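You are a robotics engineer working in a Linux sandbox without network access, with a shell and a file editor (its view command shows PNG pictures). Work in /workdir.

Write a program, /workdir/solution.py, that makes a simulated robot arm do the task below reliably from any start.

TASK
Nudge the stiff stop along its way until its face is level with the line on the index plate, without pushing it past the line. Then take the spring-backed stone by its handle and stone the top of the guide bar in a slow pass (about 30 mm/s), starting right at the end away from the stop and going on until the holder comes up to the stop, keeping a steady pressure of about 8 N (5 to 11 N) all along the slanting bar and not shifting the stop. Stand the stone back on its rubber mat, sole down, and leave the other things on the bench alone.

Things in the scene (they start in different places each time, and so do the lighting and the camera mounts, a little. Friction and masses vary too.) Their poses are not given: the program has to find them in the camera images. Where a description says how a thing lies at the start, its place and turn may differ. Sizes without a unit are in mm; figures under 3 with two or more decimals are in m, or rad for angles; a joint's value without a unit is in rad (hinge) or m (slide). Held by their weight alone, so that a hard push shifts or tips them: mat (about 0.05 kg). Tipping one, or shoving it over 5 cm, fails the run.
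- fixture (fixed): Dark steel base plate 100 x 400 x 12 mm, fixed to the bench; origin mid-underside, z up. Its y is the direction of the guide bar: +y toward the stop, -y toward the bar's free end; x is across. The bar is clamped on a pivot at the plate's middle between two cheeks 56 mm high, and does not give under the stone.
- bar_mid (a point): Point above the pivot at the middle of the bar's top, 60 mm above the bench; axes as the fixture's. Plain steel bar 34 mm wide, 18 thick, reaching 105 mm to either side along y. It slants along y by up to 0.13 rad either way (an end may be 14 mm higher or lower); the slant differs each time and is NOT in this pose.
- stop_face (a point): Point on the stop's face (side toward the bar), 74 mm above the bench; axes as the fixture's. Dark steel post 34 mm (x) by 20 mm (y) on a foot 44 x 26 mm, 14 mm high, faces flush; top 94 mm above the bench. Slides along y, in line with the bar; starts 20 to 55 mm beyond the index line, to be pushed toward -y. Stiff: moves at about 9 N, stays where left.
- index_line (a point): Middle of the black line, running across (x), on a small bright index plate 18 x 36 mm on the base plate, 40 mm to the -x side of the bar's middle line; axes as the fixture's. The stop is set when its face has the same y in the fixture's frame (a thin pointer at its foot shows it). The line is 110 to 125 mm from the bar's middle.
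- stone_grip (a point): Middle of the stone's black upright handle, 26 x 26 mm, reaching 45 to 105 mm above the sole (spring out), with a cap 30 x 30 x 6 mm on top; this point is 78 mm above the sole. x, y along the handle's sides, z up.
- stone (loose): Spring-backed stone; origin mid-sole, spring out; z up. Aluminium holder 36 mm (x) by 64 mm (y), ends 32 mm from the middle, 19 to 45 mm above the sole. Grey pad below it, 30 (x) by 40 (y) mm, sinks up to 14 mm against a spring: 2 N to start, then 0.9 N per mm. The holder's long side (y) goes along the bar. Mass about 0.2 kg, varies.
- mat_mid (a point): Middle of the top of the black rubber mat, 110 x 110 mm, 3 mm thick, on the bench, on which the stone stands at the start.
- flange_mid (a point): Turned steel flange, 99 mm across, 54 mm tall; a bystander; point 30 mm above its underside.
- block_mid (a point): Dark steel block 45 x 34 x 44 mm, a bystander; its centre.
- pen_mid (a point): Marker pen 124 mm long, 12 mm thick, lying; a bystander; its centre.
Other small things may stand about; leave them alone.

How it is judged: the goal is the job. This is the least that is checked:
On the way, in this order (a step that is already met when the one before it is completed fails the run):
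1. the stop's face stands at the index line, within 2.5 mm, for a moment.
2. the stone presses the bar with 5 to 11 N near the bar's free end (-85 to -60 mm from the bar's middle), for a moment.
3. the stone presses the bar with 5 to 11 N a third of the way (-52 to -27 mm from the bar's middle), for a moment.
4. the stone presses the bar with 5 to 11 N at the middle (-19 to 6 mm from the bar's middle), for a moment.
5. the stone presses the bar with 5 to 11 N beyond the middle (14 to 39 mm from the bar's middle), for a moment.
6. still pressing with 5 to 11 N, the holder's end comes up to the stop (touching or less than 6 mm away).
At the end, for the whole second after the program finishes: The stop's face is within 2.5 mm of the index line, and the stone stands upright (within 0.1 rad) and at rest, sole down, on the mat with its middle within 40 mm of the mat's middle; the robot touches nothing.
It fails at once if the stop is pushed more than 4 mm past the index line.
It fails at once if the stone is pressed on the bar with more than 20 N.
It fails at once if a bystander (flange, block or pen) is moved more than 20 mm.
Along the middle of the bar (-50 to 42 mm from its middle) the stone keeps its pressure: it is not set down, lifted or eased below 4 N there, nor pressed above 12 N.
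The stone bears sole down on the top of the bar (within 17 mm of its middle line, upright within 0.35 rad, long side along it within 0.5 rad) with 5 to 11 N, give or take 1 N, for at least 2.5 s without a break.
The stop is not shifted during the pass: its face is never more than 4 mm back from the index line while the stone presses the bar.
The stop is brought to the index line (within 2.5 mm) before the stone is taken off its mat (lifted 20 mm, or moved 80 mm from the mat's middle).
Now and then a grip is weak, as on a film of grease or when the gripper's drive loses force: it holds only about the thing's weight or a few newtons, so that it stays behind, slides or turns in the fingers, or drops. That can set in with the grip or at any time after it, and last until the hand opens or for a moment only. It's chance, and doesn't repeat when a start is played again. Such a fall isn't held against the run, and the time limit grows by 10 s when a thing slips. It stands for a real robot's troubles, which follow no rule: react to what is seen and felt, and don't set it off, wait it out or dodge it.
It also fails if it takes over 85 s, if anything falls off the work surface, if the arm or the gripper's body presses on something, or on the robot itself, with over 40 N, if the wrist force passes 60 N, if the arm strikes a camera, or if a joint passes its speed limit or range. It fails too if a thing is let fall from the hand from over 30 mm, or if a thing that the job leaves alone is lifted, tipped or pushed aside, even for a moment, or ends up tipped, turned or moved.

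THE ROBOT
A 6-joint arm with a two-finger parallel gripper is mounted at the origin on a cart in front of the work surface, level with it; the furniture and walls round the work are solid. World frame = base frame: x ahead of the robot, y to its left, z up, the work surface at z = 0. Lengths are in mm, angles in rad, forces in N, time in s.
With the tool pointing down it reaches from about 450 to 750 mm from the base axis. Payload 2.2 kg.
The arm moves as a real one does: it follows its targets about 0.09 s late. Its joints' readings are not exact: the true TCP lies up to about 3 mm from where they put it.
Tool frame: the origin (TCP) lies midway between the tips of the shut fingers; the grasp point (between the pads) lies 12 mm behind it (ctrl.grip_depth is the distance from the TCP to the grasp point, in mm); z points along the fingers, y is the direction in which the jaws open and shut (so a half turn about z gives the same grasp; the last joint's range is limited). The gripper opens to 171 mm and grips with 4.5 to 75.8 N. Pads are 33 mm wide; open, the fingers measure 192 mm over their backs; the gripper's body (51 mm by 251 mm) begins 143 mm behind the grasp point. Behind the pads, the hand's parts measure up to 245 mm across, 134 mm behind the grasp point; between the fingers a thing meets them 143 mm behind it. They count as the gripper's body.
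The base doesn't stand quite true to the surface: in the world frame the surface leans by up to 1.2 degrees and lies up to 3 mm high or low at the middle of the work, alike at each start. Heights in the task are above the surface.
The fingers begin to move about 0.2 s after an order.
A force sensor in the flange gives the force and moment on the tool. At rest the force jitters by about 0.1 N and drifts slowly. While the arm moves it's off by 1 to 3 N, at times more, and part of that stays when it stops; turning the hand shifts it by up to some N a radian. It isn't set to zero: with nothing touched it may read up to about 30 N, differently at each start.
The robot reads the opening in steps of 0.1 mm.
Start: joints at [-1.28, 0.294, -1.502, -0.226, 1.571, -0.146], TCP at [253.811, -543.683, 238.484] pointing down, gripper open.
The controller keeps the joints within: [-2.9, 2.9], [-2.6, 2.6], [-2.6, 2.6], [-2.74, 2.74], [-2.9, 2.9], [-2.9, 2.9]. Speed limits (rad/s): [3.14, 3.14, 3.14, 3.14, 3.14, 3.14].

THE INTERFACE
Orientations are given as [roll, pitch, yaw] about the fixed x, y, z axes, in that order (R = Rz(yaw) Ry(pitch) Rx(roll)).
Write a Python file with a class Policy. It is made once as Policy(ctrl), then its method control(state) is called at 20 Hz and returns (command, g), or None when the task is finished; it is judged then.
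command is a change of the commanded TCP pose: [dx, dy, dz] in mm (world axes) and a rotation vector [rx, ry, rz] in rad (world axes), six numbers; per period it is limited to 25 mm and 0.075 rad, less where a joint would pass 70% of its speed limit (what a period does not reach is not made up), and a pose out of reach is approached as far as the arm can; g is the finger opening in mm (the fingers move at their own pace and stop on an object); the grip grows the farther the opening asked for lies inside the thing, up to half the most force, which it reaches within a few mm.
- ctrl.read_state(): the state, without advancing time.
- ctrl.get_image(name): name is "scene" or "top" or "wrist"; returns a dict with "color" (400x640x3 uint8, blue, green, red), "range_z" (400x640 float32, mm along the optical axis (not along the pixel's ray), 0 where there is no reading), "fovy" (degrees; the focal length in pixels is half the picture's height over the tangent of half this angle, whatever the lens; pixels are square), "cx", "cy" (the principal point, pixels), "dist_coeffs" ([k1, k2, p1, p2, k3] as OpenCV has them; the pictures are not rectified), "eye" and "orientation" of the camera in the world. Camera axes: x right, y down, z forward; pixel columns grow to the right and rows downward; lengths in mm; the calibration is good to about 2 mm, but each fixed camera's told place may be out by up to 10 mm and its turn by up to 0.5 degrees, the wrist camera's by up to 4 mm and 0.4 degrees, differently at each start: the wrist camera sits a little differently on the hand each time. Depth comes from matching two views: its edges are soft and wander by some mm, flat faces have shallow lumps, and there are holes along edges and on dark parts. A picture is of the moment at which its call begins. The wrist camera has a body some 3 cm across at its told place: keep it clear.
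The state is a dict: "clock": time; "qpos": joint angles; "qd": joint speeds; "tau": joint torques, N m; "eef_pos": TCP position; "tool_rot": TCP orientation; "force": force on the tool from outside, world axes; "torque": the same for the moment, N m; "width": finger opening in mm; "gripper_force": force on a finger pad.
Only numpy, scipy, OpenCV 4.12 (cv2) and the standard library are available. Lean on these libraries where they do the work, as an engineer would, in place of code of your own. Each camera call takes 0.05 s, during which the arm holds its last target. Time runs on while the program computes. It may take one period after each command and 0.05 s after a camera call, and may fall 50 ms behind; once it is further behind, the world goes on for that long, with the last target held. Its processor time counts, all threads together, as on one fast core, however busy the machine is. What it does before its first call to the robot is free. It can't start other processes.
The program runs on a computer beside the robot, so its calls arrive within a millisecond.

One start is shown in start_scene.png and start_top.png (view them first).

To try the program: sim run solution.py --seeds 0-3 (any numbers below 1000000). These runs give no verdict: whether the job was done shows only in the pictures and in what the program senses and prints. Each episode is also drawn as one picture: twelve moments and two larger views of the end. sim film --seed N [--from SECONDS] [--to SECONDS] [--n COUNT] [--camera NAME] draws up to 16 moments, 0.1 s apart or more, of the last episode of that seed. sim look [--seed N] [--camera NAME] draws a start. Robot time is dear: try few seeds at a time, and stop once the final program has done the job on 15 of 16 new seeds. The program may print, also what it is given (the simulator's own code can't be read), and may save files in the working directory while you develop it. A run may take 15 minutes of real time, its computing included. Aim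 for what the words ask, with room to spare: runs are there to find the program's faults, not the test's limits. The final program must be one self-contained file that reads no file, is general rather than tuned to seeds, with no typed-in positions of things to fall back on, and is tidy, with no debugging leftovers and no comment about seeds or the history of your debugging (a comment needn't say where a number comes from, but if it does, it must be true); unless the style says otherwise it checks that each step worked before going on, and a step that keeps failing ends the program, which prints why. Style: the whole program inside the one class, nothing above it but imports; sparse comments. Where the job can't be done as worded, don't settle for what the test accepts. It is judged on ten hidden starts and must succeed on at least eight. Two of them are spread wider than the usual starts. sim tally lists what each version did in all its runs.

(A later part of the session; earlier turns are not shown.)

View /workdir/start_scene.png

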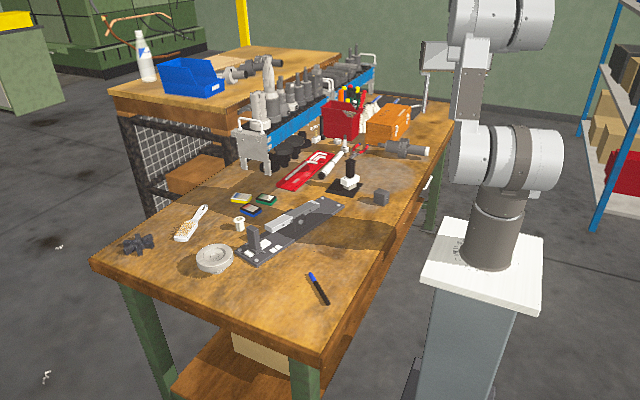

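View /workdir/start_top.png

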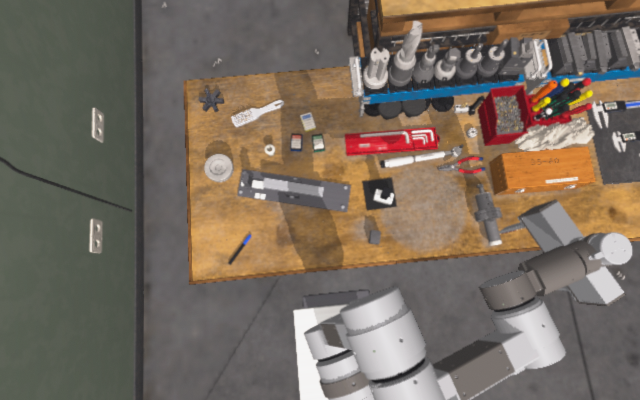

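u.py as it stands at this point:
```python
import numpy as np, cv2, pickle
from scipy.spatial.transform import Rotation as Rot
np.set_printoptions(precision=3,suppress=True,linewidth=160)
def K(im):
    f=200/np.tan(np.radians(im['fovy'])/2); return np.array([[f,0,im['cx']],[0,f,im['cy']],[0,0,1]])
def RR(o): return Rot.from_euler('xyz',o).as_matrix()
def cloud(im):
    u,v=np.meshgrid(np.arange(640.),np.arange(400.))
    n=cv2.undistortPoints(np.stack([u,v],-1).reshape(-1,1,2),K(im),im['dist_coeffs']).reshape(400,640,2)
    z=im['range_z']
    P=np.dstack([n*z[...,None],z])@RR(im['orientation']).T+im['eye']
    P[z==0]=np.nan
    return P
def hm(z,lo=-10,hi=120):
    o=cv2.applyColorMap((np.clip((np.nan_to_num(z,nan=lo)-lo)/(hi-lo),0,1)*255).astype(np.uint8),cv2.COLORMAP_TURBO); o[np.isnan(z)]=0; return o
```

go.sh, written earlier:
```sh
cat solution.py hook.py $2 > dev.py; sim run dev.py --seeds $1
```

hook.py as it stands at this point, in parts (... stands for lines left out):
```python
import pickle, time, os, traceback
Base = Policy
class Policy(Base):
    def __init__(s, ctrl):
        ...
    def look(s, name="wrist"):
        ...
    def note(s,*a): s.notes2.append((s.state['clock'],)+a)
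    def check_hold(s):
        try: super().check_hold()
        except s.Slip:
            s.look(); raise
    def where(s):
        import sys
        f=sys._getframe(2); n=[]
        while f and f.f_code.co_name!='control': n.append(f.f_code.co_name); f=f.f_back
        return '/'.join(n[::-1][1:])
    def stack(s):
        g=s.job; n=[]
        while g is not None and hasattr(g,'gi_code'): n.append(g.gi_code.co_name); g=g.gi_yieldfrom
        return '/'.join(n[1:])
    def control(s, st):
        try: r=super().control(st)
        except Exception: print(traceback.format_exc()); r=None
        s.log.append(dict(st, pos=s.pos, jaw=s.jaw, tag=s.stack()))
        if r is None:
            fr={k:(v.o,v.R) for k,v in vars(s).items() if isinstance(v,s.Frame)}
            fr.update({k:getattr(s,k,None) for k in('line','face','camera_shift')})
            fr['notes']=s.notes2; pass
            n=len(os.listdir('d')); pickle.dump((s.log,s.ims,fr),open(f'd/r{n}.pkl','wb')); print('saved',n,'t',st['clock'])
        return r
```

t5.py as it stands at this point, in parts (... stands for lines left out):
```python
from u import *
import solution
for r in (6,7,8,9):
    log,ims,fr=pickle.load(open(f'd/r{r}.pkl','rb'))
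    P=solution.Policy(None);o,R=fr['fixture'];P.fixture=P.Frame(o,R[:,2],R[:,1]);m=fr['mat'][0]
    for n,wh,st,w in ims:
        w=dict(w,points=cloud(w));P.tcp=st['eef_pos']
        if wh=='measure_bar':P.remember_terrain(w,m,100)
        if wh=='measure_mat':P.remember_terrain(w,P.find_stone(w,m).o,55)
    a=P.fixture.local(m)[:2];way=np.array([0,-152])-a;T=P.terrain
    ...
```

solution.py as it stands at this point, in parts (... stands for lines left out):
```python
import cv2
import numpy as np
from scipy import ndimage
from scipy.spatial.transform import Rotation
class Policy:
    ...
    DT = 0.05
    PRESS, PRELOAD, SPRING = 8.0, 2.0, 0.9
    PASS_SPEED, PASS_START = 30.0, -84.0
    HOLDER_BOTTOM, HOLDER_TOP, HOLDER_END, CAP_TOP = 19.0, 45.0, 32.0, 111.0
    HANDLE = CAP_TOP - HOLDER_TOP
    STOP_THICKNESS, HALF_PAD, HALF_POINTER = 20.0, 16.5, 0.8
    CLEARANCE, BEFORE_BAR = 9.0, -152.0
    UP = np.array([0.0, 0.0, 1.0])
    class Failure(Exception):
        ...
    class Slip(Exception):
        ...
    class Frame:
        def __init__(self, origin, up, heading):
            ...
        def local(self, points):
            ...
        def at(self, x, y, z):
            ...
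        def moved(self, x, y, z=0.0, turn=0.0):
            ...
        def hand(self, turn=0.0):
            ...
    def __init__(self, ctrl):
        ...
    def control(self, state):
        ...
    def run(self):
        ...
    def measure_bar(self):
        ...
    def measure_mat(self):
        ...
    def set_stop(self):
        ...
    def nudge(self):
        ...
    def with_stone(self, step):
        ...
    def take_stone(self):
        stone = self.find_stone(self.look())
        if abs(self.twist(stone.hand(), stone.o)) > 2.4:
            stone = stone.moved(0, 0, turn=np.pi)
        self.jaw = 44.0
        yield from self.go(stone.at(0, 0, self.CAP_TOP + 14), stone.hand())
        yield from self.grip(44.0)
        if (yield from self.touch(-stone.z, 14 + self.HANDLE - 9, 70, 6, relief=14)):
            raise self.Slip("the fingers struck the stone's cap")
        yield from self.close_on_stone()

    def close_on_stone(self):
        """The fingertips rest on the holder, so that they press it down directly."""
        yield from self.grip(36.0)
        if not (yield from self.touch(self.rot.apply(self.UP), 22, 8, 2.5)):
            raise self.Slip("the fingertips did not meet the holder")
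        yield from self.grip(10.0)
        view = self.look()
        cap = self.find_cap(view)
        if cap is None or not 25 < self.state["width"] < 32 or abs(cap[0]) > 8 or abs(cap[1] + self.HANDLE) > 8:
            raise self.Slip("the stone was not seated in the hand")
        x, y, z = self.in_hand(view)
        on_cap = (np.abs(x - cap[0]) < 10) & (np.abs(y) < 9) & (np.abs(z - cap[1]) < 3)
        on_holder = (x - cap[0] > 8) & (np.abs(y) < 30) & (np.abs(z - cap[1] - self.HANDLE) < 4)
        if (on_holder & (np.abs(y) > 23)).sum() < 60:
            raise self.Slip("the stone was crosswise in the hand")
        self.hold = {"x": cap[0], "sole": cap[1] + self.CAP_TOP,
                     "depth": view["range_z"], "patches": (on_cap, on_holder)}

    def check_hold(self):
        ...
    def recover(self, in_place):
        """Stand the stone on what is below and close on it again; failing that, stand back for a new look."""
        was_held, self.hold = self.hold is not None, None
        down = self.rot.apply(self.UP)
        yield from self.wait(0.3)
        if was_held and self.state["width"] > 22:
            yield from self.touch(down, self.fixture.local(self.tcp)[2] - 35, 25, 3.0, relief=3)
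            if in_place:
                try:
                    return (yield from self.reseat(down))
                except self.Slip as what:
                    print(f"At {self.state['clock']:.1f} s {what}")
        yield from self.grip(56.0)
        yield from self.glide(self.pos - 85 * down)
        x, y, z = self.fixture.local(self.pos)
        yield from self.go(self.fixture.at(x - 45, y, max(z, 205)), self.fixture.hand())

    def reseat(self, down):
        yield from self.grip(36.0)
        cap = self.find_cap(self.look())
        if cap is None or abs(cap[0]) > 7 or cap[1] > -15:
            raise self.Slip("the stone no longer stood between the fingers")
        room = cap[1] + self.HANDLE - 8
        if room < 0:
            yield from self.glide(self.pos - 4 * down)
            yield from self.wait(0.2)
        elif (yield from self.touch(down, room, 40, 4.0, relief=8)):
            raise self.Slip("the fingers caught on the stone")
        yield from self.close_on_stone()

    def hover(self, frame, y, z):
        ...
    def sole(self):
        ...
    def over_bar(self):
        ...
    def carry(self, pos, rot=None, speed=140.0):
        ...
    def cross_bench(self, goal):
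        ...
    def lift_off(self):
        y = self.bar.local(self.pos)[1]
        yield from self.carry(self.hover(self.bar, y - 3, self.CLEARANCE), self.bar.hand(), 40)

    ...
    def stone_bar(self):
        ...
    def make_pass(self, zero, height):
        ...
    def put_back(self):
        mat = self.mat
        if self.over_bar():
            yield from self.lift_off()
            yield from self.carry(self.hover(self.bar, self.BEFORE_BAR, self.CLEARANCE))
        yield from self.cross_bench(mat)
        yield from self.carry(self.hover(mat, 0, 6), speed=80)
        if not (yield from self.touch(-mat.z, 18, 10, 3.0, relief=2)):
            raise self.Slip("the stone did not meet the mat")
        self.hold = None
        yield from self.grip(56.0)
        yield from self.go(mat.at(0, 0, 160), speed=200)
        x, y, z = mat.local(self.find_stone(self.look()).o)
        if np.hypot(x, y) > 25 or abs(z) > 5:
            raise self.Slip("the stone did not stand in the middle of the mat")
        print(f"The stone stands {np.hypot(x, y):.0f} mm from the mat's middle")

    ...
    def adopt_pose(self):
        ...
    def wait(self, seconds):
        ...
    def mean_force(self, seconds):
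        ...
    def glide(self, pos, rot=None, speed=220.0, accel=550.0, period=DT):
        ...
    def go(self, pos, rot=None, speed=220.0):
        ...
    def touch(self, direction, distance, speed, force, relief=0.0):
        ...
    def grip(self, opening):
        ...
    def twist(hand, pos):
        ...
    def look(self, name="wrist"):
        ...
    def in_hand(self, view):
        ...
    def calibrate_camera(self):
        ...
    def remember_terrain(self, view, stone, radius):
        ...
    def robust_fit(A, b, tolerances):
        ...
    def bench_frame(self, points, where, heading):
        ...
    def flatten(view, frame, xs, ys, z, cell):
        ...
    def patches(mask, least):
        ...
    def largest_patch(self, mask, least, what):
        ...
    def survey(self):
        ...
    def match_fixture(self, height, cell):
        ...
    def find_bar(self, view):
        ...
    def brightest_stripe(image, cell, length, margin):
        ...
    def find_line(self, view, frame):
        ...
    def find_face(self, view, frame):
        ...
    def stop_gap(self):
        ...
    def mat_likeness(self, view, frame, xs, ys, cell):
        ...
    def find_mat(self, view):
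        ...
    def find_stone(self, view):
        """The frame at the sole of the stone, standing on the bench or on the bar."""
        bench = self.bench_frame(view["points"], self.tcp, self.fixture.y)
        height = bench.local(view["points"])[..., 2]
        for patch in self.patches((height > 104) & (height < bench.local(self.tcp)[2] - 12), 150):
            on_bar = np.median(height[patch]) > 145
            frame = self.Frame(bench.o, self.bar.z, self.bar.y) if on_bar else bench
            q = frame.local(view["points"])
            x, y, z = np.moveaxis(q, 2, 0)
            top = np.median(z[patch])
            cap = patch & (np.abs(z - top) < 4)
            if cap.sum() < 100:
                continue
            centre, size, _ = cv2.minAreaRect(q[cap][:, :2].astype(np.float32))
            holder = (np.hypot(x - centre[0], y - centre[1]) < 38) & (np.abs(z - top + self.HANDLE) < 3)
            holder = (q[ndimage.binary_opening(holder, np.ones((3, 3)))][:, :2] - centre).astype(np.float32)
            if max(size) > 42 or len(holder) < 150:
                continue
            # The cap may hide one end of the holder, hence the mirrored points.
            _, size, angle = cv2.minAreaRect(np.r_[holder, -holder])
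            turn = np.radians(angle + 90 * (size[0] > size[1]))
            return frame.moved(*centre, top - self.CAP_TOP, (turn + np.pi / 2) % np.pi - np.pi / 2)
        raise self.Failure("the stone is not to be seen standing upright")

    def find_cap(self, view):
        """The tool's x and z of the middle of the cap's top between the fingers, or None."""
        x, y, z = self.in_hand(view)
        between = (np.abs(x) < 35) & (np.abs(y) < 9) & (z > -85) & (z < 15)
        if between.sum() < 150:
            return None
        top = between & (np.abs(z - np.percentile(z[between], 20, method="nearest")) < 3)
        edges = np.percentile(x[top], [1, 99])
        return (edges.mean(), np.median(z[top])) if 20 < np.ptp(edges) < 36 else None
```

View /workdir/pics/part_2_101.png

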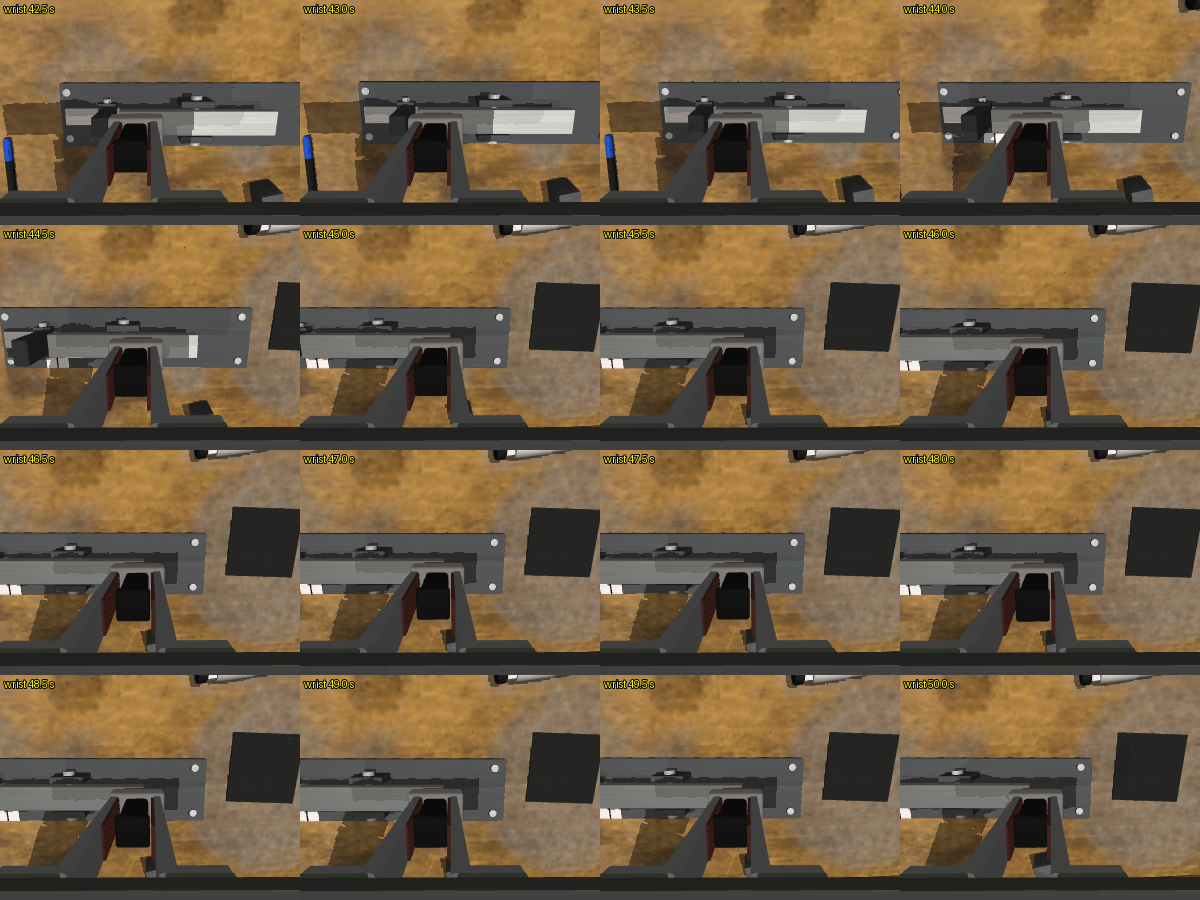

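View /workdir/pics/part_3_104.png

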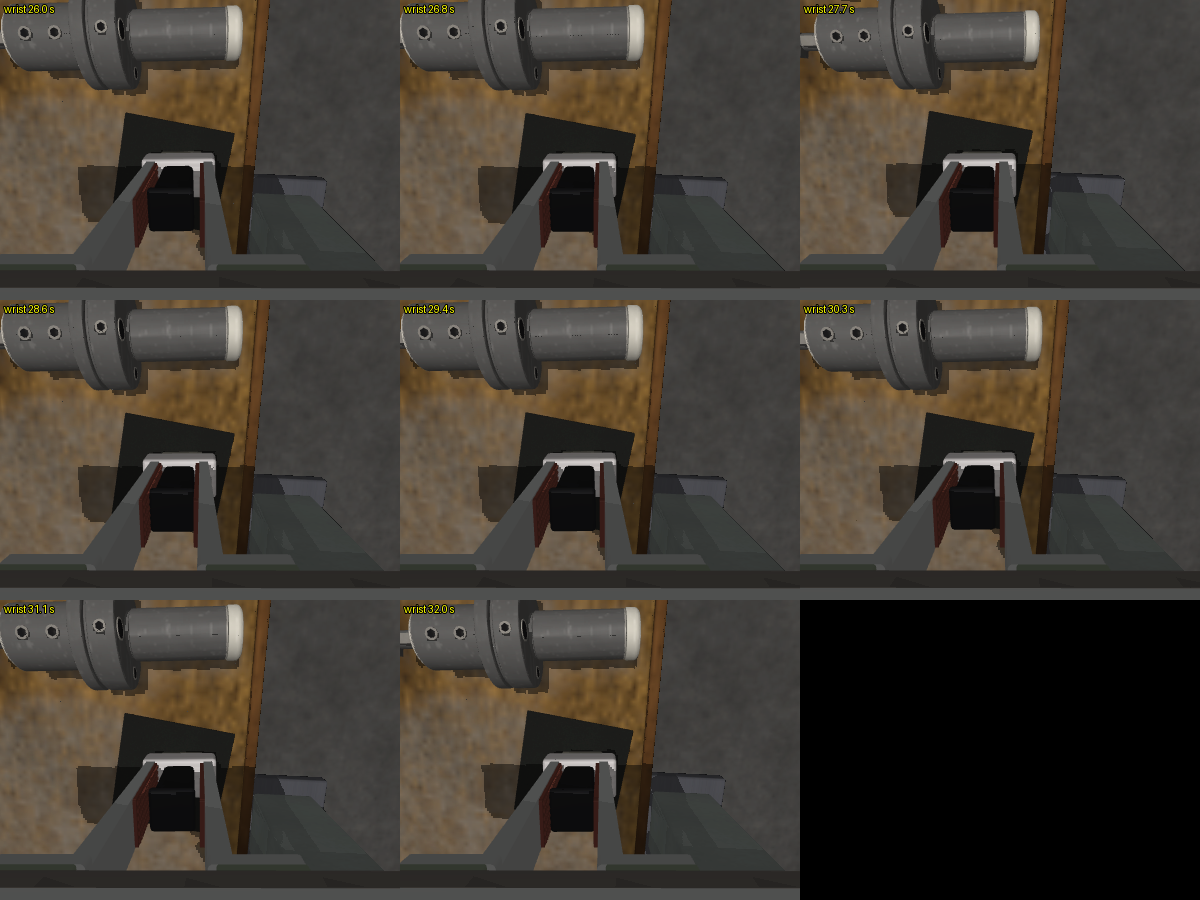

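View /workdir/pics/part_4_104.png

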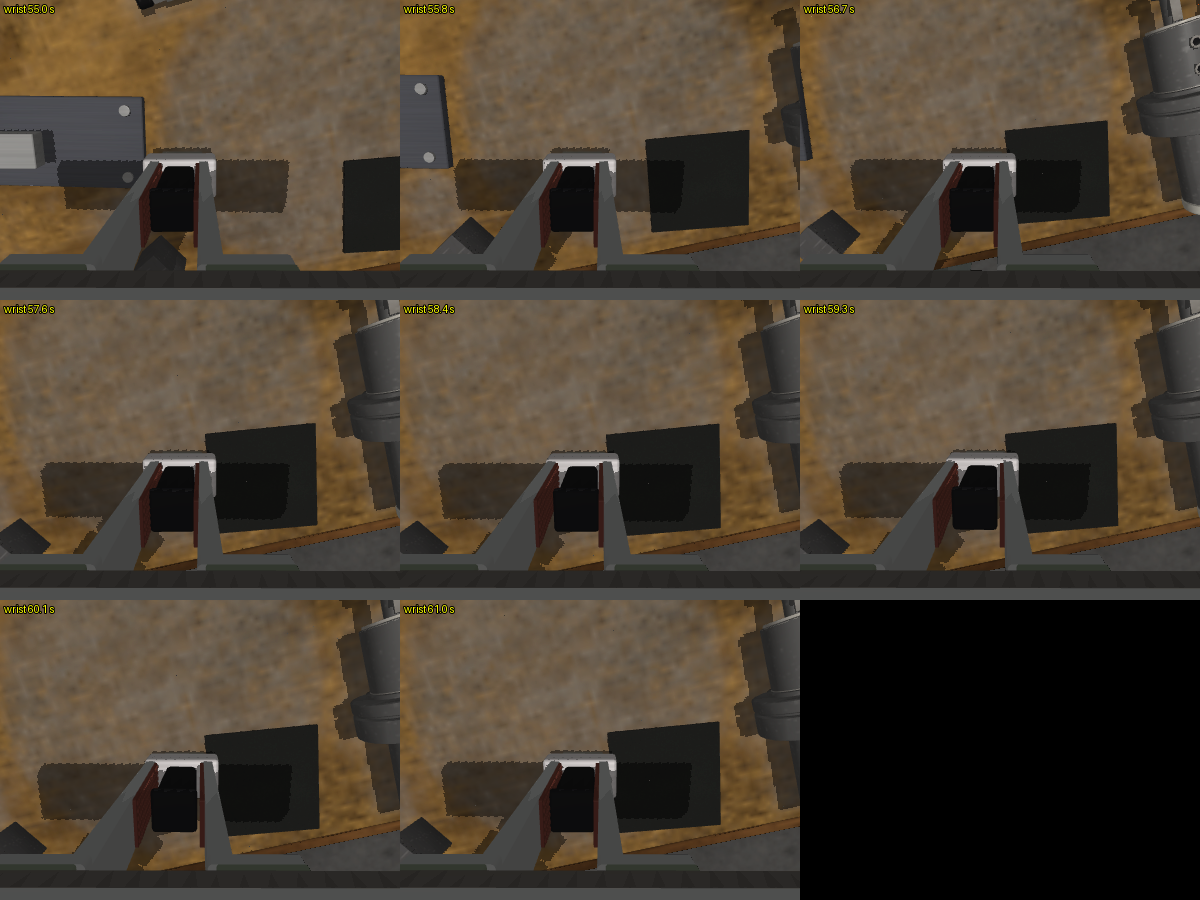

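```bash
cd /workdir; python3 - <<'E'
s=open('solution.py').read()
def rep(a,b):
    global s
    assert s.count(a)==1,(a,s.count(a)); s=s.replace(a,b)
rep('''        was_held, self.hold = self.hold is not None, None
        down = self.rot.apply(self.UP)
        yield from self.wait(0.3)
''','''        was_held = self.hold is not None
        if was_held and self.over_bar():
            yield from self.leave_middle()
        self.hold = None
        down = self.rot.apply(self.UP)
        yield from self.wait(0.3)
''')
rep('''    def reseat(self, down):
''','''    def leave_middle(self):
        """The stone must not be set down along the middle of the bar."""
        y = self.bar.local(self.sole())[1]
        if -65 < y < 57:
            yield from self.glide(self.pos + self.bar.y * ((-72 if y < 25 else 62) - y), speed=160)

    def reseat(self, down):
''')
rep('''self.hover(self.bar, y - 3, self.CLEARANCE), self.bar.hand(), 40)''','''self.hover(self.bar, y - 3, 2 * self.CLEARANCE), self.bar.hand(), 60)''')
open('solution.py','w').write(s)
h=open('hook.py').read()
i=h.index("    def note(");j=h.index("    def where(")
h=h[:i]+'''    def check_hold(s):
        c=s.ctrl
        class W:
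            def get_image(w,n):
                v=c.get_image(n);d=v['range_z'];r=[s.state['clock'],s.state['width'],s.state['gripper_force']]
                for p in s.hold['patches']:
                    m=p&(d>0);e=d[m]-s.hold['depth'][m];r+=[m.sum(),np.median(np.abs(e)),np.median(e)]
                s.notes2.append(r);return v
        s.ctrl=W()
        try: super().check_hold()
        except s.Slip:
            print(np.array(s.notes2[-12:]));raise
        finally: s.ctrl=c
'''+h[j:]
h=h.replace("fr['notes']=s.notes2; pass","fr['notes']=s.notes2; a=np.array(s.notes2); print(a.min(0),a.max(0),np.median(a,0))")
open('hook.py','w').write(h)
E
sh go.sh 101,104
```

```text
seed 101: ran (57.03 s, 1.38 s of it while the program computed)
  peaks (forces smoothed over 0.04 s; joint_speed as a share of its limit): {'wrist_N': 13.23, 'joint_speed': 0.54}
  printed:
    The stop stands +0.1 mm from the line
    Stoned the bar with 7.2 to 8.6 N; met the stop +0.2 mm from where it was seen
    The stone stands 1 mm from the mat's middle
    The stop stands +0.0 mm from the line
    [  26.99   28.8    37.89 1333.      0.55   -0.06 1126.      0.71   -0.39] [  49.44   28.8    38.35 1628.      0.67    0.07 1137.      0.92    0.13] [  43.69   28.8    37.89 1524.5     0.61   -0.   1133.      0.79   -0.09]
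    saved 15 t 55.5917
seed 104: ran (65.48 s, 0.78 s of it while the program computed)
  peaks (forces smoothed over 0.04 s; joint_speed as a share of its limit): {'wrist_N': 13.54, 'joint_speed': 0.52}
  printed:
    The stop stands +0.3 mm from the line
    [[  26.49   28.8    38.9  1755.      0.58   -0.06 2039.      0.79    0.06]
     [  26.59   28.8    38.5  1756.      0.6    -0.01 2044.      0.9     0.28]
     [  26.69   28.8    38.84 1759.      0.59    0.01 2027.      1.91    1.26]
     [  26.79   28.8    38.87 1760.      0.6    -0.05 1971.      2.28    1.25]
     [  26.89   28.8    38.84 1755.      0.58   -0.05 2036.      2.62    1.52]]
    At 26.9 s the stone slipped
    [[  26.49   28.8    38.9  1755.      0.58   -0.06 2039.      0.79    0.06]
     [  26.59   28.8    38.5  1756.      0.6    -0.01 2044.      0.9     0.28]
     [  26.69   28.8    38.84 1759.      0.59    0.01 2027.      1.91    1.26]
     [  26.79   28.8    38.87 1760.      0.6    -0.05 1971.      2.28    1.25]
     [  26.89   28.8    38.84 1755.      0.58   -0.05 2036.      2.62    1.52]
     [  31.14   28.8    38.67 1763.      0.64   -0.06 2037.      0.79   -0.04]
     [  31.24   28.8    38.98 1759.      0.63   -0.01 2031.      0.79    0.31]
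     [  31.34   28.8    38.76 1765.      0.62   -0.01 2035.      1.86    1.37]
     [  31.44   28.8    38.18 1760.      0.6    -0.05 1981.      2.15    1.73]
     [  31.54   28.8    38.19 1765.      0.64   -0.03 2031.      2.5     1.76]]
    At 31.5 s the stone slipped
    [[  26.79   28.8    38.87 1760.      0.6    -0.05 1971.      2.28    1.25]
     [  26.89   28.8    38.84 1755.      0.58   -0.05 2036.      2.62    1.52]
     [  31.14   28.8    38.67 1763.      0.64   -0.06 2037.      0.79   -0.04]
     [  31.24   28.8    38.98 1759.      0.63   -0.01 2031.      0.79    0.31]
     [  31.34   28.8    38.76 1765.      0.62   -0.01 2035.      1.86    1.37]
     [  31.44   28.8    38.18 1760.      0.6    -0.05 1981.      2.15    1.73]
     [  31.54   28.8    38.19 1765.      0.64   -0.03 2031.      2.5     1.76]
     [  43.14   28.8    38.5  1766.      0.62   -0.03 2000.      0.78   -0.08]
     [  43.24   28.8    38.46 1769.      0.63   -0.06 1995.      0.8     0.29]
     [  43.34   28.8    38.6  1766.      0.64   -0.02 1965.      2.12    1.63]
     [  43.44   28.8    38.06 1762.      0.62   -0.03 1913.      2.21    1.89]
     [  43.54   28.8    38.09 1765.      0.62   -0.02 1973.      2.62    2.36]]
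    At 43.5 s the stone slipped
    [[  48.49   28.8    38.04 1761.      0.6     0.02 1965.      2.1     1.76]
     [  48.59   28.8    38.04 1758.      0.61    0.07 1958.      2.31    1.99]
     [  48.69   28.8    38.03 1760.      0.6     0.   1964.      2.34    2.1 ]
     [  48.79   28.8    38.07 1760.      0.6     0.1  1956.      2.03    1.68]
     [  48.89   28.8    38.08 1761.      0.62    0.   1920.      2.2     2.01]
     [  48.99   28.8    38.1  1764.      0.61   -0.04 1949.      2.09    1.82]
     [  49.09   28.8    38.11 1765.      0.64    0.07 1965.      2.49    2.33]
     [  49.19   28.8    38.13 1760.      0.62   -0.02 1960.      2.34    2.17]
     [  49.29   28.8    38.14 1762.      0.64    0.   1955.      2.16    2.01]
     [  49.39   28.8    38.15 1761.      0.62    0.02 1957.      2.02    1.79]
     [  49.49   28.8    38.17 1766.      0.6     0.01 1966.      2.17    1.99]
     [  49.59   28.8    38.18 1759.      0.6     0.   1961.      2.64    2.16]]
    At 49.6 s the stone slipped
    At 60.0 s the stone was not seated in the hand
    Gave up: the stone keeps slipping
    [  26.49   28.8    38.03 1755.      0.58   -0.06 1913.      0.78   -0.08] [  49.59   28.8    38.98 1769.      0.66    0.1  2044.      2.64    2.36] [  47.94   28.8    38.17 1762.      0.62   -0.01 1965.      2.13    1.75]
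    saved 14 t 64.0917
seed 101 drawn, picture: /workdir/pics/film_52_101.png
seed 104 drawn, picture: /workdir/pics/film_52_104.png
2 run
```

```bash
cd /workdir; cat > t7.py <<'E'
from u import *
import solution
log,ims,fr=pickle.load(open('d/r14.pkl','rb'))
print(fr['camera_shift'],[(i,x[1][-28:],round(x[2]['clock'],1)) for i,x in enumerate(ims)])
P=solution.Policy(None);rows=[]
for n,wh,st,w in ims:
    if 'close_on' in wh or 'reseat' in wh:
        P.tcp=st['eef_pos'];P.tool=Rot.from_euler('xyz',st['tool_rot']);w=dict(w,points=cloud(w));cap=P.find_cap(w);x,y,z=P.in_hand(w)
        b=(np.abs(x) < 35) & (np.abs(y) < 9) & (z > -85) & (z < 15);t=b&(abs(z-np.percentile(z[b],20))<3)
        print(wh[-20:],st['clock'],cap,st['width'],np.percentile(x[t],[1,99]),np.polyfit(x[t],z[t],1))
        c=w['color'].copy()
        if cap:
            m=(x - cap[0] > 8) & (np.abs(y) < 30) & (np.abs(z - cap[1] - 66) < 4);c[m,1]=200;print('   ',np.percentile(z[m]-cap[1]-66,[10,25,50,75,90]),np.percentile(x[m]-cap[0],[10,50,90]))
        s=np.s_[180:330,210:370];rows.append(cv2.resize(np.vstack([w['color'][s],c[s],hm(-z,-30,80)[s]]),None,fx=2,fy=2,interpolation=0))
cv2.imwrite('m.png',np.hstack([rows[i] for i in (0,2,3,-2,-1)]))
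E
python3 t7.py
```

View /workdir/m.png

```text
0.579448009638071 [(0, 'survey', 0.0), (1, 'measure_bar/calibrate_camera', 4.5), (2, 'measure_bar', 4.5), (3, 'measure_bar', 6.2), (4, 'set_stop/stop_gap', 8.3), (5, 'set_stop/nudge/stop_gap', 11.6), (6, 'set_stop/nudge/stop_gap', 13.1), (7, 'set_stop/nudge/stop_gap', 13.9), (8, 'set_stop/nudge/stop_gap', 14.5), (9, 'set_stop/stop_gap', 16.1), (10, 'measure_mat', 19.9), (11, 'with_stone/take_stone', 19.9), (12, 'ne/take_stone/close_on_stone', 26.4), (13, 'with_stone/recover/reseat', 29.0), (14, 'ecover/reseat/close_on_stone', 31.0), (15, 'with_stone/take_stone', 36.7), (16, 'ne/take_stone/close_on_stone', 43.0), (17, 'with_stone/recover/reseat', 45.6), (18, 'ecover/reseat/close_on_stone', 47.7), (19, 'with_stone/take_stone', 54.8), (20, 'ne/take_stone/close_on_stone', 60.0)]
stone/close_on_stone 26.3917 (np.float64(-0.3891952243735206), np.float64(-66.10304206866539)) 28.798000000000002 [-14.325  13.547] [  0.011 -66.066]
    [-3.233 -1.872 -0.214  1.087  2.474] [ 12.04   16.617 102.713]
stone/recover/reseat 28.9917 (np.float64(0.18199629589953936), np.float64(-66.1215586994222)) 35.937 [-13.779  14.143] [  0.01  -66.085]
    [-3.224 -1.945 -0.208  1.122  2.545] [ 12.291 100.738 104.966]
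eseat/close_on_stone 31.0417 (np.float64(-0.21182931891454349), np.float64(-66.12680377528082)) 28.798000000000002 [-14.068  13.644] [  0.01  -66.081]
    [-3.271 -2.041 -0.319  1.005  2.387] [ 11.748  16.813 102.312]
stone/close_on_stone 43.0417 (np.float64(-0.6277628795901036), np.float64(-66.1001720082268)) 28.798000000000002 [-14.657  13.402] [  0.013 -66.055]
    [-3.27  -2.074 -0.273  1.028  2.425] [ 12.203  17.195 102.517]
stone/recover/reseat 45.6417 (np.float64(-0.2891446242518425), np.float64(-66.16897037875047)) 35.937 [-14.266  13.688] [  0.01 -66.11]
    [-3.174 -1.859 -0.225  1.215  2.689] [ 11.976 100.577 105.007]
eseat/close_on_stone 47.6917 (np.float64(-1.0537843147996249), np.float64(-66.14694214274834)) 28.798000000000002 [-14.903  12.796] [  0.01  -66.113]
    [-3.195 -1.864 -0.203  1.116  2.491] [ 12.449  17.256 102.615]
stone/close_on_stone 60.0417 (np.float64(-0.49247415075169165), np.float64(-57.54586857794105)) 37.268 [-17.127  16.142] [  0.109 -57.62 ]
    [0.148 1.164 1.857 2.521 3.141] [ 8.898 13.29  18.36 ]
```

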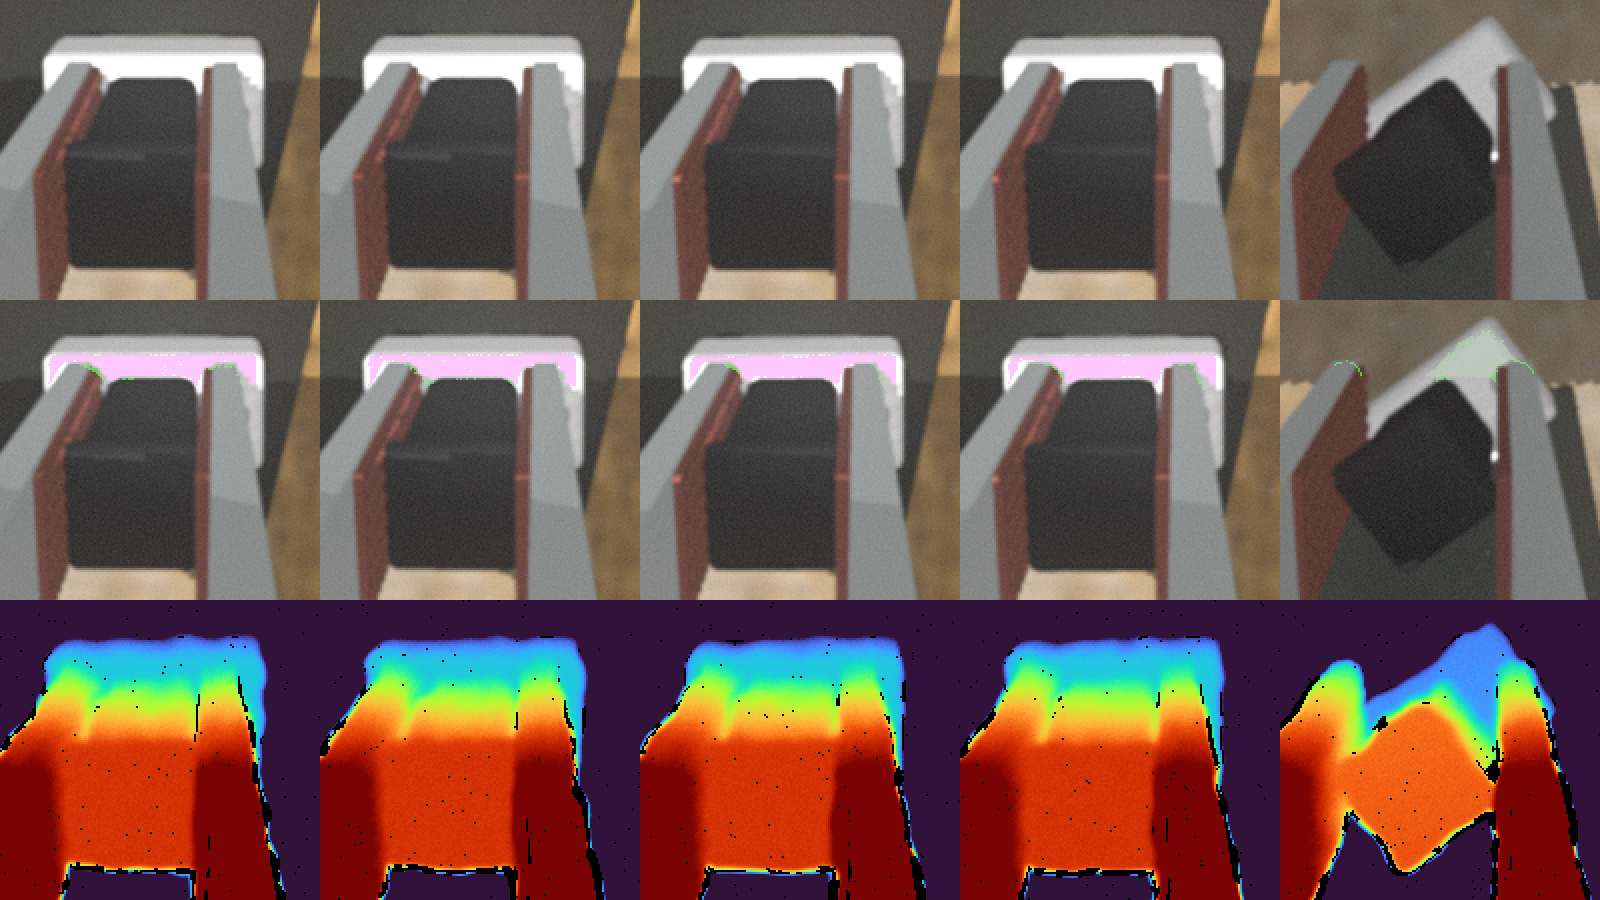

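```bash
cd /workdir; cat > t8.py <<'E'
from u import *
import solution
from scipy import ndimage
log,ims,fr=pickle.load(open('d/r14.pkl','rb'))
P=solution.Policy(None);rows=[]
for k in ('fixture','bar'): o,R=fr[k];setattr(P,k,P.Frame(o,R[:,2],R[:,1]))
for i in (11,15,19):
    n,wh,st,w=ims[i];P.tcp=st['eef_pos'];w=dict(w,points=cloud(w));s=P.find_stone(w);print(s.o,s.y,st['tool_rot'],st['qpos'])
    q=s.local(w['points']);m=ndimage.binary_opening((np.hypot(q[...,0],q[...,1])<38)&(abs(q[...,2]-45)<3),np.ones((3,3)));c=w['color'].copy();c[m,0]=0;print(m.sum())
    z=np.s_[50:230,220:400];rows.append(cv2.resize(np.vstack([c[z],hm(q[...,2])[z]]),None,fx=3,fy=3,interpolation=0))
cv2.imwrite('m.png',np.hstack(rows))
for l in log[::4]:
    if 49<l['clock']<61: print('%.1f'%l['clock'],l['tag'][-30:],l['eef_pos'],l['tool_rot'],l['force'],'%.1f'%l['width'])
E
python3 t8.py
```

View /workdir/m.png

```text
[ 343.667 -428.214    3.842] [0.998 0.059 0.008] [-3.138 -0.008 -0.245] [-1.1    0.099 -2.083 -0.614  1.58  -0.855]
959
[ 342.957 -428.509    3.711] [0.999 0.036 0.007] [-3.138 -0.008 -0.245] [-1.127  0.052 -1.91  -0.392  1.579 -0.882]
642
[ 377.887 -349.143    2.767] [-0.942  0.336 -0.007] [-3.137 -0.008 -0.245] [-1.004 -0.045 -2.006 -0.393  1.579 -0.759]
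563
49.4 ne/stone_bar/cross_bench/carry [ 361.737 -391.277   73.625] [-3.133 -0.    -1.38 ] [ 2.942 -4.819  3.438] 28.8
49.7 with_stone/recover/wait [ 376.886 -361.408   73.694] [-3.132 -0.    -1.259] [ 2.396 -3.068  2.525] 28.8
49.9 stone/recover/touch/mean_force [ 375.654 -362.938   73.88 ] [-3.135 -0.002 -1.26 ] [ 1.24  -5.786  3.456] 28.8
50.1 with_stone/recover/touch [ 375.757 -363.082   73.821] [-3.134 -0.002 -1.26 ] [ 1.564 -5.228  3.575] 28.8
50.3 with_stone/recover/touch [ 376.538 -364.113   72.469] [-3.133 -0.004 -1.26 ] [ 1.499 -5.294  4.784] 28.8
50.5 with_stone/recover/touch [ 375.827 -363.125   66.156] [-3.134 -0.001 -1.26 ] [ 1.027 -5.927  3.917] 28.8
50.7 with_stone/recover/touch [ 375.982 -363.231   61.375] [-3.134 -0.002 -1.26 ] [ 1.6   -5.622  4.007] 28.8
50.9 with_stone/recover/touch [ 375.95  -363.227   56.36 ] [-3.134 -0.002 -1.26 ] [ 1.389 -5.507  4.211] 28.8
51.1 with_stone/recover/touch [ 375.944 -363.22    51.349] [-3.134 -0.002 -1.26 ] [ 1.619 -5.883  3.516] 28.8
51.3 with_stone/recover/touch/glide [ 376.14  -363.325   46.666] [-3.134 -0.002 -1.26 ] [ 0.696 -4.173  8.346] 28.8
51.5 with_stone/recover/grip [ 376.13  -363.277   48.239] [-3.134 -0.003 -1.26 ] [ 0.827 -5.602  7.856] 28.8
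51.7 with_stone/recover/grip [ 376.351 -362.946   48.768] [-3.133 -0.002 -1.26 ] [ 1.132 -5.704  6.369] 31.6
51.9 with_stone/recover/grip [ 376.488 -362.653   48.689] [-3.133 -0.001 -1.26 ] [ 1.925 -5.334  6.326] 53.5
52.1 with_stone/recover/grip [ 376.464 -362.721   48.683] [-3.133 -0.001 -1.26 ] [ 1.818 -5.188  6.575] 55.9
52.3 with_stone/recover/glide [ 376.301 -362.554   48.678] [-3.133 -0.001 -1.26 ] [ 2.424 -5.754  6.589] 56.0
52.5 with_stone/recover/glide [ 375.465 -361.844   58.259] [-3.135  0.002 -1.26 ] [ 1.49  -5.321  5.27 ] 56.0
52.7 with_stone/recover/glide [ 375.96  -362.454   81.296] [-3.134 -0.001 -1.26 ] [ 1.106 -5.312  6.005] 56.0
52.9 with_stone/recover/glide [ 376.079 -362.634  106.988] [-3.133 -0.003 -1.26 ] [ 0.943 -4.757  6.421] 56.0
53.1 with_stone/recover/glide [ 376.211 -362.822  127.649] [-3.133 -0.004 -1.26 ] [ 1.695 -5.44   6.321] 56.0
53.3 with_stone/recover/go/glide [ 375.664 -362.899  134.37 ] [-3.133 -0.003 -1.256] [ 1.665 -5.616  6.034] 56.0
53.5 with_stone/recover/go/glide [ 371.535 -361.822  138.968] [-3.134 -0.    -1.172] [ 1.843 -5.282  5.409] 56.0
53.7 with_stone/recover/go/glide [ 363.527 -359.992  152.545] [-3.135 -0.002 -0.99 ] [ 2.581 -5.216  5.652] 56.0
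53.9 with_stone/recover/go/glide [ 352.748 -356.918  168.956] [-3.135 -0.002 -0.757] [ 1.757 -6.028  6.295] 56.0
54.1 with_stone/recover/go/glide [ 342.617 -354.703  186.528] [-3.136 -0.005 -0.523] [ 0.774 -4.315  5.471] 56.0
54.3 with_stone/recover/go/glide [ 334.543 -352.896  200.381] [-3.137 -0.006 -0.338] [ 2.029 -4.375  5.449] 56.0
54.5 with_stone/recover/go/wait [ 330.882 -352.141  207.115] [-3.138 -0.008 -0.252] [ 1.379 -4.504  6.496] 56.0
54.7 with_stone/recover/go/wait [ 330.897 -352.019  207.267] [-3.138 -0.008 -0.245] [ 0.782 -4.09   5.72 ] 56.0
55.0 with_stone/take_stone/go/glide [ 331.065 -352.173  207.1  ] [-3.137 -0.007 -0.242] [ 1.028 -4.084  5.842] 56.0
55.2 with_stone/take_stone/go/glide [ 333.464 -353.107  204.599] [-3.139 -0.009 -0.174] [ 0.179 -4.376  6.342] 48.3
55.4 with_stone/take_stone/go/glide [ 338.298 -352.559  195.774] [-3.14  -0.009 -0.017] [ 1.114 -4.297  5.665] 44.0
55.6 with_stone/take_stone/go/glide [ 345.252 -351.931  183.756] [ 3.141 -0.009  0.202] [ 1.093 -4.278  6.627] 44.0
55.8 with_stone/take_stone/go/glide [ 353.174 -351.329  169.994] [ 3.139 -0.008  0.454] [-0.145 -4.067  7.105] 44.0
56.0 with_stone/take_stone/go/glide [ 361.149 -350.677  155.912] [ 3.138 -0.007  0.71 ] [-0.052 -3.775  6.773] 44.0
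56.2 with_stone/take_stone/go/glide [ 368.357 -350.12   143.183] [ 3.137 -0.006  0.941] [ 0.52  -3.882  6.4  ] 44.0
56.4 with_stone/take_stone/go/glide [ 373.949 -349.659  133.387] [ 3.136 -0.005  1.12 ] [-0.816 -3.566  5.934] 44.0
56.6 with_stone/take_stone/go/wait [ 376.879 -349.363  127.971] [ 3.136 -0.004  1.215] [-0.47  -4.53   6.122] 44.0
56.8 with_stone/take_stone/go/wait [ 377.096 -349.246  127.441] [ 3.135 -0.003  1.228] [-0.42  -4.743  6.2  ] 44.0
57.0 ne/take_stone/touch/mean_force [ 377.064 -348.982  127.534] [ 3.135 -0.003  1.229] [-0.41  -4.122  6.051] 44.0
57.2 with_stone/take_stone/touch [ 377.06  -348.929  127.66 ] [ 3.135 -0.003  1.229] [-0.477 -4.487  5.772] 44.0
57.4 with_stone/take_stone/touch [ 377.733 -349.729  124.529] [ 3.132 -0.001  1.229] [-0.717 -3.904  6.69 ] 44.0
57.6 with_stone/take_stone/touch [ 376.975 -348.752  109.779] [ 3.136 -0.003  1.229] [-0.822 -4.013  6.421] 44.0
57.8 with_stone/take_stone/touch [ 377.247 -348.952   95.923] [ 3.135 -0.003  1.229] [-0.36  -4.234  6.049] 44.0
58.0 with_stone/take_stone/touch [ 377.424 -349.024   82.082] [ 3.135 -0.003  1.229] [-0.833 -4.495  5.982] 44.0
58.2 with_stone/take_stone/touch [ 377.56  -349.037   68.141] [ 3.135 -0.003  1.229] [-1.675 -4.     5.604] 44.0
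58.4 with_stone/take_stone/touch [ 377.204 -348.56    57.376] [ 3.137 -0.004  1.229] [-0.33  -3.378  5.287] 44.0
58.6 take_stone/close_on_stone/grip [ 377.729 -349.112   56.776] [ 3.135 -0.002  1.229] [-1.09  -3.444  6.324] 44.0
58.8 take_stone/close_on_stone/grip [ 377.642 -348.97    56.705] [ 3.135 -0.003  1.229] [-0.464 -3.353  5.676] 41.3
59.0 take_stone/close_on_stone/grip [ 377.707 -348.912   56.749] [ 3.135 -0.003  1.229] [-0.088 -3.78   5.061] 37.3
59.2 lose_on_stone/touch/mean_force [ 377.666 -348.892   56.762] [ 3.135 -0.003  1.229] [-0.184 -3.85   4.846] 37.3
59.4 ake_stone/close_on_stone/touch [ 377.724 -348.935   56.714] [ 3.134 -0.002  1.229] [-0.817 -3.338  5.768] 37.3
59.6 ake_stone/close_on_stone/touch [ 377.798 -349.207   55.133] [ 3.134 -0.002  1.229] [-1.212 -3.18   7.653] 37.1
59.8 take_stone/close_on_stone/grip [ 377.754 -349.244   53.86 ] [ 3.134 -0.002  1.229] [-0.841 -3.383  8.327] 37.1
60.0 take_stone/close_on_stone/grip [ 377.783 -349.216   53.884] [ 3.134 -0.002  1.229] [-1.116 -3.265  8.169] 37.3
60.2 with_stone/recover/wait [ 377.754 -349.214   53.825] [ 3.134 -0.002  1.229] [-1.069 -3.854  8.465] 37.3
60.4 with_stone/recover/grip [ 377.702 -349.185   53.755] [ 3.135 -0.002  1.229] [-0.481 -3.794  8.59 ] 37.3
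60.6 with_stone/recover/grip [ 377.473 -348.847   53.406] [ 3.135 -0.003  1.229] [-0.451 -3.775  5.69 ] 40.1
60.8 with_stone/recover/grip [ 377.011 -348.179   52.689] [ 3.137 -0.004  1.229] [ 0.113 -3.332  5.656] 55.4
```

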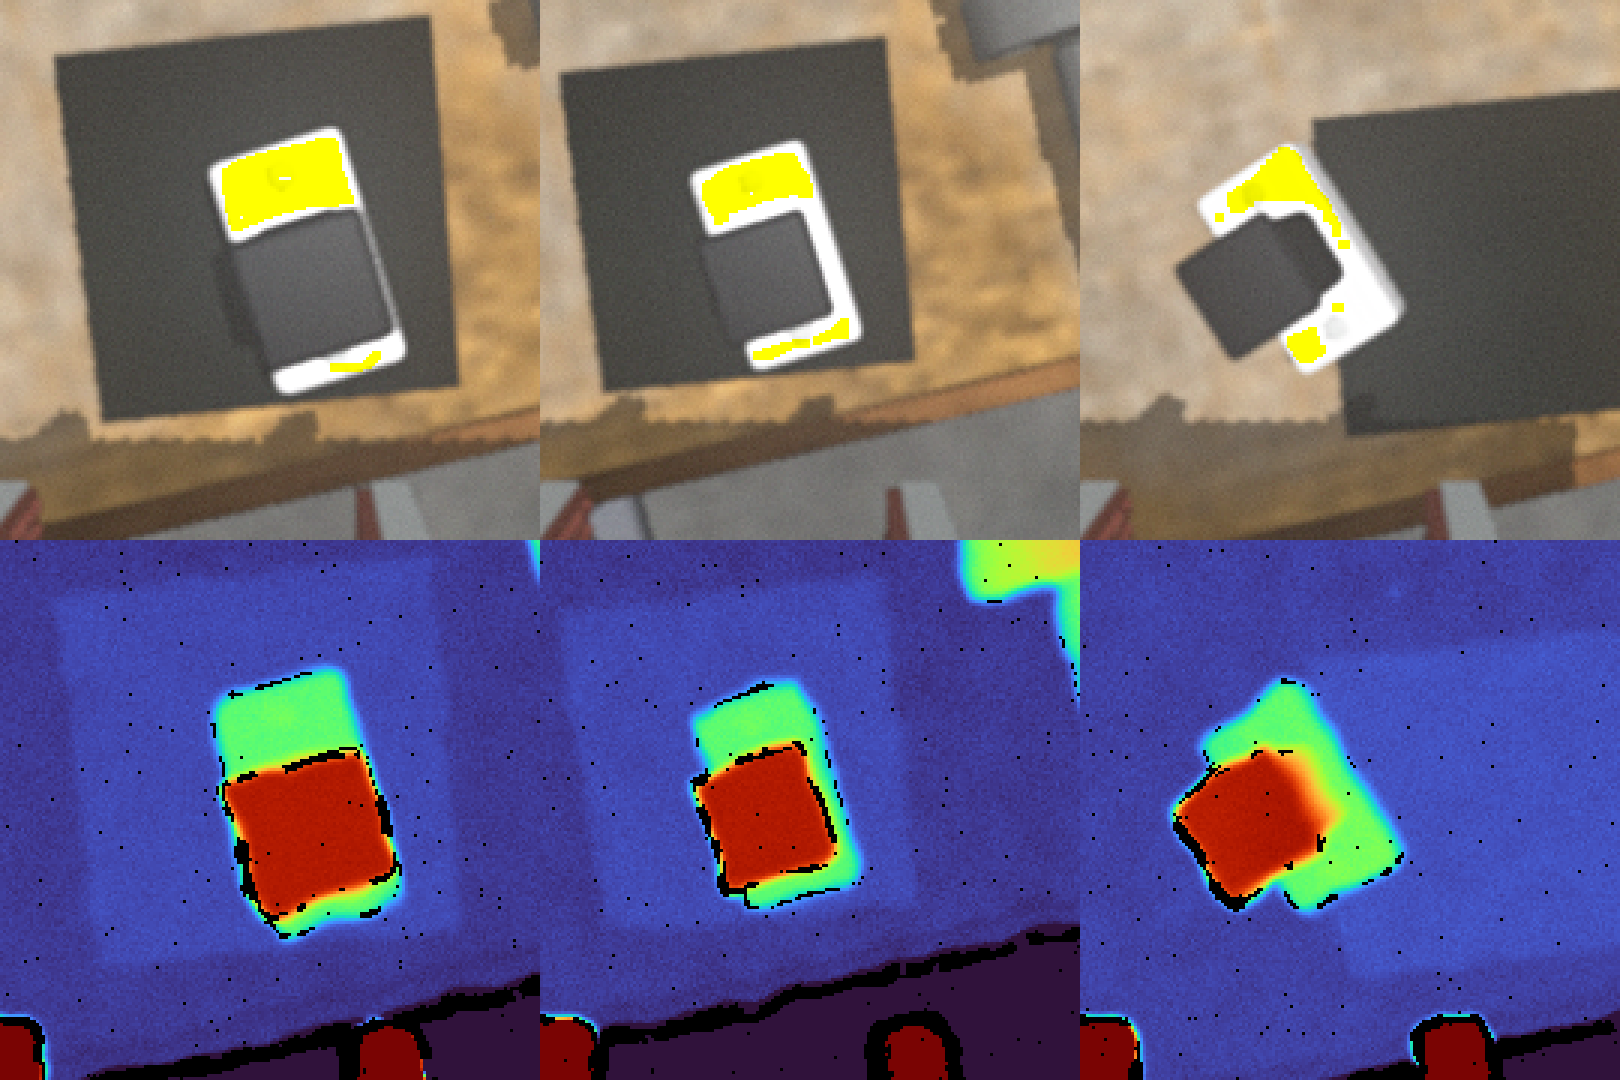

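```bash
cd /workdir; python3 - <<'E'
s=open('solution.py').read()
def rep(a,b):
    global s
    assert s.count(a)==1,(a,s.count(a)); s=s.replace(a,b)
rep("on_holder = (x - cap[0] > 8) &","on_holder = (np.abs(x - cap[0] - 14) < 6) &")
rep('''        """The frame at the sole of the stone, standing on the bench or on the bar."""''','''        """The frame at the sole of the stone, standing on the bench, on the bar or aslant on an edge."""''')
rep('''            on_bar = np.median(height[patch]) > 145
            frame = self.Frame(bench.o, self.bar.z, self.bar.y) if on_bar else bench
''','''            p = view["points"][patch & (np.abs(height - np.percentile(height[patch], 60)) < 6)]
            middle = p.mean(axis=0)
            p = p[np.linalg.norm(p - middle, axis=1) < 12] - middle
            if len(p) < 50:
                continue
            a, b, _ = self.robust_fit(np.c_[p[:, :2], np.ones(len(p))], p[:, 2], (2, 1.5, 1.5))
            frame = self.Frame(bench.o, np.array([-a, -b, 1]), bench.y)
            support = self.bar.z if bench.local(middle)[2] > 145 else bench.z
            if frame.z @ support > np.cos(0.06):
                frame = self.Frame(bench.o, support, bench.y)
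''')
rep('''        edges = np.percentile(x[top], [1, 99])
        return (edges.mean(), np.median(z[top])) if 20 < np.ptp(edges) < 36 else None
''','''        edges = np.percentile(x[top], [1, 99])
        core = top & (np.abs(x - edges.mean()) < 11)
        if not 20 < np.ptp(edges) < 36 or core.sum() < 50 or abs(np.polyfit(x[core], z[core], 1)[0]) > 0.08:
            return None
        return edges.mean(), np.median(z[top])
''')
rep('''of the middle of the cap's top between the fingers, or None."""''','''of the middle of the cap's top, if it lies level between the fingers."""''')
rep('''        x, y, z = mat.local(self.find_stone(self.look()).o)
        if np.hypot(x, y) > 25 or abs(z) > 5:
            raise self.Slip("the stone did not stand in the middle of the mat")
''','''        stone = self.find_stone(self.look())
        x, y, z = mat.local(stone.o)
        if np.hypot(x, y) > 25 or abs(z) > 5 or stone.z @ mat.z < np.cos(0.08):
            raise self.Slip("the stone did not stand upright in the middle of the mat")
''')
open('solution.py','w').write(s)
t=s.replace("            if frame.z @ support >","            print('lean %.3f'%np.arccos(frame.z@support),end=' ')\n            if frame.z @ support >").replace("        if not 20 < np.ptp","        print('slope %.3f'%np.polyfit(x[core], z[core], 1)[0],end=' ')\n        if not 20 < np.ptp")
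open('sol_t.py','w').write(t)
E
cat > t9.py <<'E'
from u import *
import sol_t
for r in range(3,16):
    log,ims,fr=pickle.load(open(f'd/r{r}.pkl','rb'));P=sol_t.Policy(None);print('\n',r,end=': ')
    for k in ('fixture','bar'): o,R=fr[k];setattr(P,k,P.Frame(o,R[:,2],R[:,1]))
    for n,wh,st,w in ims:
        P.tcp=st['eef_pos'];P.tool=Rot.from_euler('xyz',st['tool_rot'])
        if wh.endswith(('take_stone','put_back')):
            s=P.find_stone(dict(w,points=cloud(w)));print('z%.1f yaw%.2f'%(P.fixture.local(s.o)[2],np.arctan2(-s.y[0],s.y[1])),end=' | ')
        if wh.endswith(('close_on_stone','reseat')):
            w=dict(w,points=cloud(w));cap=P.find_cap(w)
            if cap:
                x,y,z=P.in_hand(w);m=(np.abs(x - cap[0] - 14) < 6) & (np.abs(y) < 30) & (np.abs(z - cap[1] - 66) < 4);print(m.sum(),(m&(abs(y)>23)).sum(),end='')
            print(end=' | ')
E
python3 t9.py
```

```text

 3: lean 0.013 z3.1 yaw0.98 | slope 0.005 930 17 | 
 4: lean 0.005 z4.0 yaw-0.94 | slope 0.001 978 206 | lean 0.005 z4.1 yaw-0.29 | 
 5: lean 0.017 z3.8 yaw-1.03 | slope 0.006 1093 247 | lean 0.014 z3.9 yaw-0.10 | 
 6: lean 0.003 z4.7 yaw-0.35 | slope 0.007 1053 214 | lean 0.010 z5.0 yaw-0.09 | 
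 7: lean 0.011 z3.8 yaw0.58 | slope 0.005 1200 305 | lean 0.022 z4.1 yaw-0.03 | 
 8: lean 0.017 lean 0.008 z2.5 yaw-1.00 | slope -0.002 1003 221 | lean 0.011 lean 0.009 z2.2 yaw-0.29 | 
 9: lean 0.007 z2.6 yaw0.80 | slope 0.004 1060 208 | lean 0.020 z2.5 yaw0.03 | 
 10: lean 0.026 z2.0 yaw0.11 | slope 0.002 894 152 | slope -0.001 778 98 | lean 0.017 z11.3 yaw-0.13 | slope 0.004 877 146 | lean 0.008 z2.1 yaw-0.17 | 
 11: lean 0.015 z1.4 yaw-1.09 | slope 0.011 1040 224 | slope 0.002 1235 242 | slope 0.008 1039 208 | lean 0.009 z1.6 yaw-0.23 | 
 12: lean 0.008 z4.3 yaw1.38 | slope 0.007 1159 263 | slope -0.026 697 94 | lean 0.017 z12.1 yaw-0.17 | slope 0.004 1183 295 | lean 0.019 z4.6 yaw-0.14 | 
 13: lean 0.007 z3.5 yaw0.84 | slope 0.002 1086 225 | slope -0.003 1086 113 | slope 0.002 970 199 | lean 0.008 z3.7 yaw-0.16 | 
 14: lean 0.011 z1.6 yaw-1.51 | slope 0.001 1093 247 | slope -0.000 1137 148 | slope -0.000 1090 254 | lean 0.012 z1.5 yaw-1.53 | slope 0.002 1029 243 | slope -0.003 1191 154 | slope 0.005 1068 251 | lean 0.134 z1.2 yaw-1.28 | slope 0.124  | 
 15: lean 0.019 z3.1 yaw-0.50 | slope 0.006 1137 275 | lean 0.016 z3.1 yaw-0.04 |
```

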